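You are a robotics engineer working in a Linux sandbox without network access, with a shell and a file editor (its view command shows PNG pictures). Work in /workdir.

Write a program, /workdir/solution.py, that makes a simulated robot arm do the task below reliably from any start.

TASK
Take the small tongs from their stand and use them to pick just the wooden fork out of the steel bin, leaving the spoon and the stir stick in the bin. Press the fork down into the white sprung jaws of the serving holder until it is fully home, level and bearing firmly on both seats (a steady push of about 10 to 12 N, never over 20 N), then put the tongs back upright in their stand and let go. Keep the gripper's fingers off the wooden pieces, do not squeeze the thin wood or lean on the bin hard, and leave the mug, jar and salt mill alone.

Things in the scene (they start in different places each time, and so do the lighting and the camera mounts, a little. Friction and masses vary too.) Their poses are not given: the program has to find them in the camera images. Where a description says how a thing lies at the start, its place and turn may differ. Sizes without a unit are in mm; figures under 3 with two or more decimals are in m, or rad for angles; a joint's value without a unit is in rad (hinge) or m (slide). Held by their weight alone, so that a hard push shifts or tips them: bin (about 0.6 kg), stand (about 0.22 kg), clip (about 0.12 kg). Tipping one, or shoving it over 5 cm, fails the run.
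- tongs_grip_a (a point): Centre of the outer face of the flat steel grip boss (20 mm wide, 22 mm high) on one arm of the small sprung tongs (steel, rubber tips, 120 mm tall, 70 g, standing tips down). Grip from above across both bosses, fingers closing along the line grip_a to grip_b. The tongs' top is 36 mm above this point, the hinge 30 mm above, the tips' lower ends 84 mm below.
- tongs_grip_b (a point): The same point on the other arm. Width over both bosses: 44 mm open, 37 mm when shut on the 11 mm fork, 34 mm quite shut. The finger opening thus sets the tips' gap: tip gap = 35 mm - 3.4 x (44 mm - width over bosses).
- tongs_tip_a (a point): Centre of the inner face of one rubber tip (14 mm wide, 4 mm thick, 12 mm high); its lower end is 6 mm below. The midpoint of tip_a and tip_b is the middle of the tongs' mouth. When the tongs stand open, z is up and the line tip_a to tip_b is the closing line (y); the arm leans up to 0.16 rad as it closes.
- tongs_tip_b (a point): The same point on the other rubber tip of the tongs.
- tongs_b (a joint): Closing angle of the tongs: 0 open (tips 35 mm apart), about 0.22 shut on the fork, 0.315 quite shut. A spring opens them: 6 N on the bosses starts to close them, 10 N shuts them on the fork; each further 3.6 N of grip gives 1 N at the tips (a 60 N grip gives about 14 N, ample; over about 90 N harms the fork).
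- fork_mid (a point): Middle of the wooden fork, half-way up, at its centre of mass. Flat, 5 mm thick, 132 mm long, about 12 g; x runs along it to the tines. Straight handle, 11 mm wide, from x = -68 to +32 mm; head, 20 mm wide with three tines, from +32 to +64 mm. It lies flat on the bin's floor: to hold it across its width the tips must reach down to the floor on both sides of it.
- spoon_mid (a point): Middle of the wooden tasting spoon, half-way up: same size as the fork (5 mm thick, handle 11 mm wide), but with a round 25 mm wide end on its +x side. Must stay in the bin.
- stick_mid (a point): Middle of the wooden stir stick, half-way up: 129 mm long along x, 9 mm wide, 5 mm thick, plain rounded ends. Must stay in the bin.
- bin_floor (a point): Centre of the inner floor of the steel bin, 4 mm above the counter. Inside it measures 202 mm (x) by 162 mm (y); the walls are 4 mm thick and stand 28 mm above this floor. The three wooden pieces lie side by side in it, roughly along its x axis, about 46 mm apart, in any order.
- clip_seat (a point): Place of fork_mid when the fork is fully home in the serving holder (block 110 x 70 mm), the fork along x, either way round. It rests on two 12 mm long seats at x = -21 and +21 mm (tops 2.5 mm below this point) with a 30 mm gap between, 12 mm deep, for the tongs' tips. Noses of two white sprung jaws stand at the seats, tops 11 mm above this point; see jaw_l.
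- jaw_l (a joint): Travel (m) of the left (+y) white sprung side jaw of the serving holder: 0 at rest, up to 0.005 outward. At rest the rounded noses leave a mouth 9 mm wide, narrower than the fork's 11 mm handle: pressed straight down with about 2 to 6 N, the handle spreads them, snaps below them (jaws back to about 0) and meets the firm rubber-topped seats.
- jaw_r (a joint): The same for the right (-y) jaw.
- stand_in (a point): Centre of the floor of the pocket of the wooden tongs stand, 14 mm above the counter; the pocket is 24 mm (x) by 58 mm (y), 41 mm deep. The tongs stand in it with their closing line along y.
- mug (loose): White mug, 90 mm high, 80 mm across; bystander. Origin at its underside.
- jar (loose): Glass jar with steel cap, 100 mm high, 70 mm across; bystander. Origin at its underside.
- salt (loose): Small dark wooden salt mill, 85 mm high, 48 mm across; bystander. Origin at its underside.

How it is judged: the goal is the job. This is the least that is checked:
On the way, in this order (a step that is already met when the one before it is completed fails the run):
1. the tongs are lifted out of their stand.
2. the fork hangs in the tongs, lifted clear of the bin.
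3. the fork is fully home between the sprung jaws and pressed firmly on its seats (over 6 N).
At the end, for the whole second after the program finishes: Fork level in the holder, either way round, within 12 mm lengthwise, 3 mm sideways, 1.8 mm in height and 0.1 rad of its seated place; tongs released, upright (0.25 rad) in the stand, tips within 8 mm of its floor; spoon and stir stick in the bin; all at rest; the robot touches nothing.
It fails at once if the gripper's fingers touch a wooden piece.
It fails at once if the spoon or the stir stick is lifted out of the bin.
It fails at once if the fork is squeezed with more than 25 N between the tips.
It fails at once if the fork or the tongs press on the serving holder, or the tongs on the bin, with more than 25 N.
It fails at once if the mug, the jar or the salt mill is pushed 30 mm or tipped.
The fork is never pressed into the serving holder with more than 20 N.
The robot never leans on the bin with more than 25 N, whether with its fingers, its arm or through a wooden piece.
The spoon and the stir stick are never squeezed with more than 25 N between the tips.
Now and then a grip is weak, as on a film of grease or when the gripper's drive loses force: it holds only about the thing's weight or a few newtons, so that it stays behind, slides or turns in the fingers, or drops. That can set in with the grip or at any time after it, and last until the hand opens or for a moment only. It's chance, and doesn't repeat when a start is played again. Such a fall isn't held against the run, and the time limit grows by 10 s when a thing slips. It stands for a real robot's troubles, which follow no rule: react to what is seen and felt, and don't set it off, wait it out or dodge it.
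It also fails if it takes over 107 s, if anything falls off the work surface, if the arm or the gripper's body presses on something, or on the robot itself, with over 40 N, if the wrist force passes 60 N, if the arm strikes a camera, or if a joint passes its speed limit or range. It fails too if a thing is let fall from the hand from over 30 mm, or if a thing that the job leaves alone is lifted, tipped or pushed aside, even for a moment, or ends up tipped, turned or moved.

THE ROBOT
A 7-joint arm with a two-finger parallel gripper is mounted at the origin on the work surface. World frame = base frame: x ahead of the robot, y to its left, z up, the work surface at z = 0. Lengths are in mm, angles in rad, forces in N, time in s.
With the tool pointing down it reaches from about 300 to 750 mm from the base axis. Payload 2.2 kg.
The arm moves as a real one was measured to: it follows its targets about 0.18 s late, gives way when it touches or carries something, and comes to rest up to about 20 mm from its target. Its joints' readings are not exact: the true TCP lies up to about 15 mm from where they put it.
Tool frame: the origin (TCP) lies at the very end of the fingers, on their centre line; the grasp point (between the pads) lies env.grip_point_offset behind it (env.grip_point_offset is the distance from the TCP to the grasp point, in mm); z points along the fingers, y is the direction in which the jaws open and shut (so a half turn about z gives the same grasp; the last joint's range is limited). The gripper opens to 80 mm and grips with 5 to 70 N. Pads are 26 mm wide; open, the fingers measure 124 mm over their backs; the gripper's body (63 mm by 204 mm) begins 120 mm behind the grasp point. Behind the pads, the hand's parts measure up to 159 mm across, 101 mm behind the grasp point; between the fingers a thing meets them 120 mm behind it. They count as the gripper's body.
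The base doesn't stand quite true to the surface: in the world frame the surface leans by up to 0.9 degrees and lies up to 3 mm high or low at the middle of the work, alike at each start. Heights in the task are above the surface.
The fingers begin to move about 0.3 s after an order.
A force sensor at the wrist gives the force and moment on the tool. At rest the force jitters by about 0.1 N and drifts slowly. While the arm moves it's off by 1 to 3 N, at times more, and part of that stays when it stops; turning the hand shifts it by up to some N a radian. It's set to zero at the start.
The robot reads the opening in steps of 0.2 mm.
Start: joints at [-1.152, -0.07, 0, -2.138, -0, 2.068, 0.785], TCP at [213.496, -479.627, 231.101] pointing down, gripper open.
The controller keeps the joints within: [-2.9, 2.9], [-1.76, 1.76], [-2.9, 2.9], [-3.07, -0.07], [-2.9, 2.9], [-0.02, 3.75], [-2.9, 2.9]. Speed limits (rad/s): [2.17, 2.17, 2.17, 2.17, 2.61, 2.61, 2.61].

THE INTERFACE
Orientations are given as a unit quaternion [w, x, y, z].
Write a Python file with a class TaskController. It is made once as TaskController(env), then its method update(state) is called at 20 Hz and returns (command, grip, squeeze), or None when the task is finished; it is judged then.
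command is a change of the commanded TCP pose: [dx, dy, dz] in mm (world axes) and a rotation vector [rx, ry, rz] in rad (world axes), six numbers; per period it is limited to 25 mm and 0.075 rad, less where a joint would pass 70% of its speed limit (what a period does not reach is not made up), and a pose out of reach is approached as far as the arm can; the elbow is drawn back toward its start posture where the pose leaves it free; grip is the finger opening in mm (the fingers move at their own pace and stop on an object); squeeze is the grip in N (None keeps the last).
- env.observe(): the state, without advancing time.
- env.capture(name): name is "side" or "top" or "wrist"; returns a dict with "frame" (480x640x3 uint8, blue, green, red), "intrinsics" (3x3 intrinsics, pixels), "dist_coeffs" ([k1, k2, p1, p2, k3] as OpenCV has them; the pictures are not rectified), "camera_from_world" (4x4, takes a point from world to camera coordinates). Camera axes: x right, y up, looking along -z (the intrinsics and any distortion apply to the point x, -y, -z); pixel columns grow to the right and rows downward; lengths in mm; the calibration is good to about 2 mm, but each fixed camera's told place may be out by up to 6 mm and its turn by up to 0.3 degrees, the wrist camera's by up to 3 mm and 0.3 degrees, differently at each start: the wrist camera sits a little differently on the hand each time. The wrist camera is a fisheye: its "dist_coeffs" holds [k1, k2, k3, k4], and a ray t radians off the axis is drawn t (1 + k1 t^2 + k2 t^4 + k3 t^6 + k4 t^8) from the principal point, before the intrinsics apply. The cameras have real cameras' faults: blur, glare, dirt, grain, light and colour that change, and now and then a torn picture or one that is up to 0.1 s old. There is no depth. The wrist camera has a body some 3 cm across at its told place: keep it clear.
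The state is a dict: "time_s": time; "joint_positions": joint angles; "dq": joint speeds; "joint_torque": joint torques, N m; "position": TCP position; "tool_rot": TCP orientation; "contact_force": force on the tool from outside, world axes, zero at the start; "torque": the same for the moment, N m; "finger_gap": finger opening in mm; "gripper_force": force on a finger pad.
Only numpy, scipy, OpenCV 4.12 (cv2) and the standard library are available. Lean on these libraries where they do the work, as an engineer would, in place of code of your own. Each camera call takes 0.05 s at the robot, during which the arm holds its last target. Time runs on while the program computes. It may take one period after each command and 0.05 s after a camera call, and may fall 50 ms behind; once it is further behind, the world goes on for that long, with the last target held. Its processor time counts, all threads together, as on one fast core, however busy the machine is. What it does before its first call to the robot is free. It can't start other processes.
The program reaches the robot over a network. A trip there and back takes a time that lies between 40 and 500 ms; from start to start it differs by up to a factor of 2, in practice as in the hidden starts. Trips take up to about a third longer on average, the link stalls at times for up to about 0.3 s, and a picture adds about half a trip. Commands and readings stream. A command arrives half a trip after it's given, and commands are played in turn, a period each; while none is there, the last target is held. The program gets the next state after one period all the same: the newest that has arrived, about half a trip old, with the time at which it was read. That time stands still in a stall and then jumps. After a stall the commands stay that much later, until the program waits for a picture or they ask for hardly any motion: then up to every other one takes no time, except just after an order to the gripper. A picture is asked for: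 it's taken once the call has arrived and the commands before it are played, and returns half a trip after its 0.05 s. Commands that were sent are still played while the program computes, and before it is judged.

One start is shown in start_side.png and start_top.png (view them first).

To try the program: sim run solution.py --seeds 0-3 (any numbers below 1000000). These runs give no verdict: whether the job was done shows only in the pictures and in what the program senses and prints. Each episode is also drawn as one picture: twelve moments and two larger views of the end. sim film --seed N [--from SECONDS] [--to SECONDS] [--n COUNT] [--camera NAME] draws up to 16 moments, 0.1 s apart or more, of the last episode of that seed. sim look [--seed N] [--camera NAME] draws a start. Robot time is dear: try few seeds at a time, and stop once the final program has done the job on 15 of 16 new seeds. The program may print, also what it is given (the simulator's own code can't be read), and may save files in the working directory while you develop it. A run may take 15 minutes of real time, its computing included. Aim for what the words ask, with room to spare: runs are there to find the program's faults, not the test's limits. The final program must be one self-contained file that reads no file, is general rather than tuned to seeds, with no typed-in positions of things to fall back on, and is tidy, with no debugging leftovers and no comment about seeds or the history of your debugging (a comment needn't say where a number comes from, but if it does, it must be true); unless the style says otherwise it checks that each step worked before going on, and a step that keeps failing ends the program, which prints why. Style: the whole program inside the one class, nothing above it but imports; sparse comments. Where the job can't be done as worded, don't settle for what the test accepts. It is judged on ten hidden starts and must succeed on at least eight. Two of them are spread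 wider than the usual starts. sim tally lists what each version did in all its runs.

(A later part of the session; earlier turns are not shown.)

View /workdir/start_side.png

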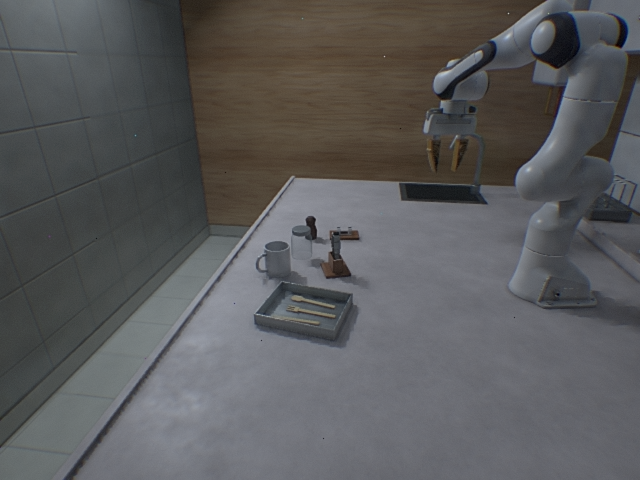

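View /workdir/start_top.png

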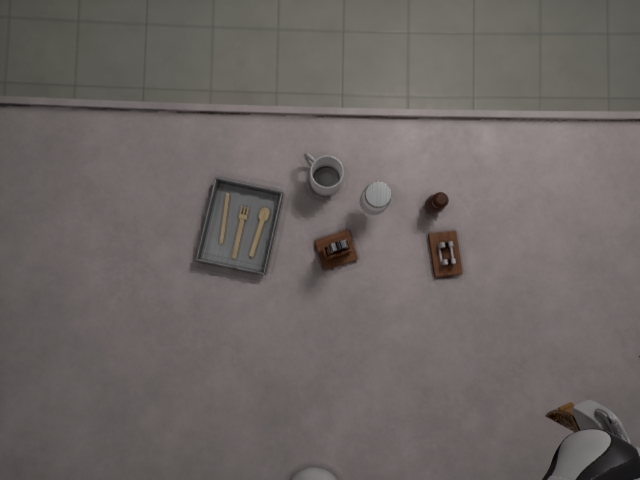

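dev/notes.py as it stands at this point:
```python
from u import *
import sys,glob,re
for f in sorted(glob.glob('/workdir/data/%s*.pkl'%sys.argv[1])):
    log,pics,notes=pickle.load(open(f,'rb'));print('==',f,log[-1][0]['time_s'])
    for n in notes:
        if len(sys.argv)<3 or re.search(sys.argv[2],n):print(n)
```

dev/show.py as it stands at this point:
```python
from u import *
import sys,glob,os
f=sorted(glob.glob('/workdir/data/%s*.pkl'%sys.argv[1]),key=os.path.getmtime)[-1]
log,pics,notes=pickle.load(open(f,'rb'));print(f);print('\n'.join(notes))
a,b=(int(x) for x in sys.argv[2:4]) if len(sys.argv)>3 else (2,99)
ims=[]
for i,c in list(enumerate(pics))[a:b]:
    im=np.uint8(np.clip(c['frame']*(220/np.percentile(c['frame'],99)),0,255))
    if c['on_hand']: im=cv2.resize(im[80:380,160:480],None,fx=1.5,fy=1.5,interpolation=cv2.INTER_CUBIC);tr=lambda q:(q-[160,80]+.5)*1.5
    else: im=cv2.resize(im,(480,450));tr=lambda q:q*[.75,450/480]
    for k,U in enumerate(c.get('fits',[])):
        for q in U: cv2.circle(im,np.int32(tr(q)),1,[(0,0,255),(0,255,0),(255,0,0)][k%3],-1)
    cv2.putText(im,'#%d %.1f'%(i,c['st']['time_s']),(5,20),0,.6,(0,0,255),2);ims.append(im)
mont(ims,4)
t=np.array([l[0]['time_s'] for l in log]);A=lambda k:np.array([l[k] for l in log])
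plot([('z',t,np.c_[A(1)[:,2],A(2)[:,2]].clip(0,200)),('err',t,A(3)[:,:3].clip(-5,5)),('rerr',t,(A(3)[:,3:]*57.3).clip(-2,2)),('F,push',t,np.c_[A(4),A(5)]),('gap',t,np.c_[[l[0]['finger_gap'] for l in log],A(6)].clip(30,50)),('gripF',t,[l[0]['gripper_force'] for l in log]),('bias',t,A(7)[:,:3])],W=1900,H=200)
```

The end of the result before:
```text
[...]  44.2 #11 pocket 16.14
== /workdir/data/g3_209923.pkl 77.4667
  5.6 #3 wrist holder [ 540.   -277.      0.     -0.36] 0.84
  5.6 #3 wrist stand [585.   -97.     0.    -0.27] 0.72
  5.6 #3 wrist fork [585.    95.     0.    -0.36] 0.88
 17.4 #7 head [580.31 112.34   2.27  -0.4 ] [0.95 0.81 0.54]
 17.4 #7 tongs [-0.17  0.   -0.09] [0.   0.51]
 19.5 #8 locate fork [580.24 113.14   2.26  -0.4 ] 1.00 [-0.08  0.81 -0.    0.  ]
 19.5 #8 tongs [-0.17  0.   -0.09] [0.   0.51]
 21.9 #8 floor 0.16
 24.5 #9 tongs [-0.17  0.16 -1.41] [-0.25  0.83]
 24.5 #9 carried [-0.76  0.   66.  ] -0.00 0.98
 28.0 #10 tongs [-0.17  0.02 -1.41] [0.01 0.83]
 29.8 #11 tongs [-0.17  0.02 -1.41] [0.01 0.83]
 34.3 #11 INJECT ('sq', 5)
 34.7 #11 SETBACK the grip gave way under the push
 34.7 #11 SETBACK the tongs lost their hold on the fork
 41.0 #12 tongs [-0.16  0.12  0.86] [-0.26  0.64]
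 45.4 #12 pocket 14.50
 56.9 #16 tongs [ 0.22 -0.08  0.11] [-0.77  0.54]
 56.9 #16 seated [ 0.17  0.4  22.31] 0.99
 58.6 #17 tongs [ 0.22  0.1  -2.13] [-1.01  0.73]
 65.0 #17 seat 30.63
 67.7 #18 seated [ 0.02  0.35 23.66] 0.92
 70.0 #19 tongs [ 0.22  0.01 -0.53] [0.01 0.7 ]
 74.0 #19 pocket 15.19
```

```bash
cd /workdir; cat > dev/inj2.py <<'E'
_B3=TaskController
class TaskController(_B3):
    """spoils one grasp, then hides that from the first checks by making it the 'moved since' case"""
    _done=False
    def order(s,opening):
        if opening==s.HOLD and not s._done:
            s._done=True;dz,pitch=SPOIL
            R=s.ref[1]*Rotation.from_rotvec([0,pitch,0]);g=s.ref[0]+s.ref[1].apply([0,0,-18.9])+[0,0,dz]
            yield from s.move((g+R.apply([0,0,18.9]),R),50);yield from s.settle(1.5);s.note('INJECT',SPOIL)
        yield from super().order(opening)
E
run(){ (cat solution.py; echo "TAG='$1'; SPOIL=$3"; cat dev/hook.py dev/inj2.py) > dev/run_$1.py; sim run dev/run_$1.py --seeds $2; }
run h1 300 "(-14,0)" & run h2 301 "(6,0.22)" & wait; cd dev; python3 notes.py g1_ '#5 '; for t in h1 h2; do python3 notes.py ${t}_ 'INJ|spot|tongs|floor|carried|seat|pocket|SETB|FAIL|Trace';done
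```

```text
seed 301: ran (61.0 s, 0.4 s of it while the program computed)
  peaks (forces smoothed over 0.04 s; joint_speed as a share of its limit): {'wrist_N': 11.84, 'joint_speed': 0.43}
  printed:
    At 13 s the tongs slid in the fingers as they were lifted.
    Done: the fork is home and the tongs stand in their stand.
    data/h2_163443.pkl
seed 301 drawn, picture: /workdir/pics/film_43_301.png
1 run
seed 300: ran (72.74 s, 0.56 s of it while the program computed)
  peaks (forces smoothed over 0.04 s; joint_speed as a share of its limit): {'wrist_N': 12.87, 'joint_speed': 0.27}
  printed:
    At 15 s the tongs have slipped in the fingers.
    Done: the fork is home and the tongs stand in their stand.
    data/h1_176773.pkl
seed 300 drawn, picture: /workdir/pics/film_44_300.png
1 run
== /workdir/data/g1_172019.pkl 74.5583
 12.3 #5 search fork [651.   184.     4.52   6.55] 0.91
 12.3 #5 share 0.45
 12.3 #5 share 0.32
 12.3 #5 search fork [631.   134.     4.52   6.28] 0.82
 12.3 #5 share 0.73
 12.3 #5 head [627.83 134.4    4.52   6.32] [0.74 0.95 0.57]
 12.3 #5 share 0.47
 12.3 #5 search fork [635.    90.     4.52   3.32] 0.80
 12.3 #5 share 0.20
 12.3 #5 share 0.06
 12.3 #5 search fork [549.   132.     4.52   3.14] 0.46
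 12.3 #5 share 0.69
 12.3 #5 head [549.03 131.33   4.52   3.18] [ 0.05  0.03 -0.05]
 12.3 #5 share 0.25
== /workdir/data/h1_176773.pkl 71.275
  6.0 #3 spot [-1.   2.5] 0.38
  8.6 #3 INJECT (-14, 0)
 10.8 #4 spot [-10.5  -0.5] 0.24
 15.0 #5 spot [-10.5   0. ] 0.30
 15.0 #5 spot [-2.   0.5] 0.37
 15.0 #5 spots [-10.5   0. ] [-2.   0.5]
 15.0 #5 tongs [-5.95  0.19 -3.54] [-0.24  3.84]
 15.0 #5 SETBACK the tongs have slipped in the fingers
 18.1 #6 spot [-0.5 -0.5] 0.25
 18.1 #6 spot [-0.5  0. ] 0.42
 18.1 #6 spots [-0.5 -0.5] [-0.5  0. ]
 18.1 #6 tongs [-5.96 -0.15 -4.39] [-0.49  3.68]
 23.5 #6 pocket 5.64
 26.1 #7 spot [2. 3.] 0.38
 27.7 #8 spot [-2.5  3.5] 0.39
 31.2 #9 spot [ 1.  -0.5] 0.33
 35.0 #10 spot [ 1.  -0.5] 0.38
 35.0 #10 spot [3.5 1.5] 0.38
 35.0 #10 spots [ 1.  -0.5] [3.5 1.5]
 35.0 #10 tongs [1.33 0.05 0.67] [-1.04  1.41]
 37.0 #11 spot [1. 0.] 0.32
 37.0 #11 spot [0.5 0. ] 0.40
 37.0 #11 spots [1. 0.] [0.5 0. ]
 37.0 #11 tongs [1.34 0.03 2.34] [-1.05  1.39]
 40.1 #11 floor -0.42
 42.6 #12 spot [-2.   0.5] 0.38
 42.6 #12 spot [0. 0.] 0.42
 42.6 #12 spots [-2.   0.5] [0. 0.]
 42.6 #12 tongs [ 1.33  0.42 -0.4 ] [-0.77  2.02]
 42.6 #12 carried [ 2.4   1.57 68.4 ] 0.00 0.86
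 47.1 #13 spot [ 0.  -0.5] 0.30
 47.1 #13 spot [0. 0.] 0.45
 47.1 #13 spots [ 0.  -0.5] [0. 0.]
 47.1 #13 tongs [ 1.33  0.06 -0.4 ] [-1.03  2.03]
 48.8 #14 spot [0. 0.] 0.31
 48.8 #14 spot [0. 0.] 0.43
 48.8 #14 spots [0. 0.] [0. 0.]
 48.8 #14 tongs [ 1.33  0.06 -0.4 ] [-1.03  2.03]
 58.5 #14 seat 17.83
 61.2 #15 seated [ 0.79  0.36 24.14] 0.99
 63.3 #16 spot [0.5 0. ] 0.33
 63.3 #16 spot [0. 0.] 0.41
 63.3 #16 spots [0.5 0. ] [0. 0.]
 63.3 #16 tongs [1.33 0.05 0.29] [-1.04  1.87]
 67.7 #16 pocket 13.44
 70.2 #17 spot [0. 2.] 0.40
== /workdir/data/h2_163443.pkl 59.4917
  5.4 #3 spot [-1.5  1.5] 0.36
  8.2 #3 INJECT (6, 0.22)
 10.6 #4 spot [10.  0.] 0.27
 12.5 #4 SETBACK the tongs slid in the fingers as they were lifted
 16.0 #5 spot [-4.  5.] 0.36
 20.9 #6 spot [-0.5  0. ] 0.30
 24.5 #7 spot [-0.5  0. ] 0.30
 24.5 #7 spot [2. 0.] 0.38
 24.5 #7 spots [-0.5  0. ] [2. 0.]
 24.5 #7 tongs [ 0.16 -0.    0.07] [-0.    1.32]
 26.5 #8 spot [0. 0.] 0.22
 26.5 #8 spot [0. 0.] 0.37
 26.5 #8 spots [0. 0.] [0. 0.]
 26.5 #8 tongs [ 0.16 -0.    0.07] [-0.    1.32]
 28.8 #8 floor 0.92
 31.5 #9 spot [-1.  0.] 0.31
 31.5 #9 spot [0. 0.] 0.45
 31.5 #9 spots [-1.  0.] [0. 0.]
 31.5 #9 tongs [ 0.16  0.03 -1.27] [0.01 1.64]
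 31.5 #9 carried [ 0.78 -0.   66.15] -0.00 0.98
 35.7 #10 spot [ 0.  -0.5] 0.33
 35.7 #10 spot [0. 0.] 0.44
 35.7 #10 spots [ 0.  -0.5] [0. 0.]
 35.7 #10 tongs [ 0.16 -0.32 -1.27] [-0.25  1.64]
 37.5 #11 spot [0. 0.] 0.33
 37.5 #11 spot [0. 0.] 0.41
 37.5 #11 spots [0. 0.] [0. 0.]
 37.5 #11 tongs [ 0.16 -0.32 -1.27] [-0.25  1.64]
 46.6 #11 seat 22.76
 49.4 #12 seated [ 0.8   0.68 24.4 ] 1.00
 51.6 #13 spot [0.5 0. ] 0.31
 51.6 #13 spot [0. 0.] 0.41
 51.6 #13 spots [0.5 0. ] [0. 0.]
 51.6 #13 tongs [ 0.16 -0.34 -0.6 ] [-0.25  1.48]
 56.0 #13 pocket 14.75
 58.5 #14 spot [-2.  3.] 0.36
```

```bash
cd /workdir/dev; python3 show.py h1_ 3 19 | grep -E 'offsets|locate|search holder|noses'
```

View /workdir/m.png

View /workdir/p.png

```text
  4.3 #2 offsets [ 0.   -0.4  -0.03  0.42 -0.    0.11 -0.  ] [490.88 -27.35  -0.38   0.19]
  6.0 #3 locate stand [490.49 -23.98  -1.7    0.19] 0.88 [-0.39  3.37 -1.32  0.  ]
  6.0 #3 offsets [ -0.15   2.24 -12.15   3.86  11.91  -7.55  -5.45] [488.8  -27.12  -1.1    0.18]
 18.1 #6 locate stand [489.97 -28.09  -3.23   0.17] 0.83 [ 1.17 -0.96 -2.13 -0.01]
 18.1 #6 offsets [ -1.52  -1.51 -12.08   1.24  16.45  -9.72  -4.2 ] [488.74 -27.22  -1.55   0.16]
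 26.1 #7 locate stand [490.16 -28.28   0.01   0.15] 0.82 [ 1.42 -1.06  1.56 -0.01]
 26.1 #7 offsets [-3.   -0.95 -7.02  4.5  25.87 -5.33  6.2 ] [493.51 -24.11  -0.57   0.14]
 27.7 #8 locate stand [494.33 -24.03   1.01   0.15] 0.83 [0.82 0.08 1.58 0.  ]
 27.7 #8 offsets [-1.3   0.99 -8.04  6.69 24.35  4.08  5.39] [498.71 -24.16   0.6    0.15]
 37.0 #11 locate fork [590.66 254.32   4.6   -0.15] 0.93 [-1.8   1.06 -0.    0.  ]
 47.1 #13 search holder [ 521.   -216.      0.      0.27] 0.78
 47.1 #13 offsets [-1.25  1.36 -8.1   5.18 24.45  4.29  5.42] [ 519.64 -215.93    0.69    0.26]
 48.8 #14 locate holder [ 518.49 -214.35    1.51    0.27] 0.85 [-1.15  1.58  0.82  0.  ]
 48.8 #14 offsets [-0.52 -1.33 -9.25 -0.31 23.51 -1.31  0.09] [ 513.67 -212.93    0.03    0.27]
 52.7 #14 noses 21.38
 63.3 #16 locate stand [495.85 -25.    -0.45   0.15] 0.86 [ 4.35 -0.99  0.97  0.01]
 63.3 #16 offsets [  2.92   0.47  -1.44   3.4   19.48  -3.2  -22.82] [496.68 -19.83  -0.08   0.19]
 70.2 #17 locate stand [496.52 -20.99   1.14   0.18] 0.90 [-0.16 -1.16  1.22 -0.01]
 70.2 #17 offsets [ 12.05   2.19   7.31   5.72  26.    -1.02 -24.15] [498.48 -10.51   0.11   0.2 ]
```

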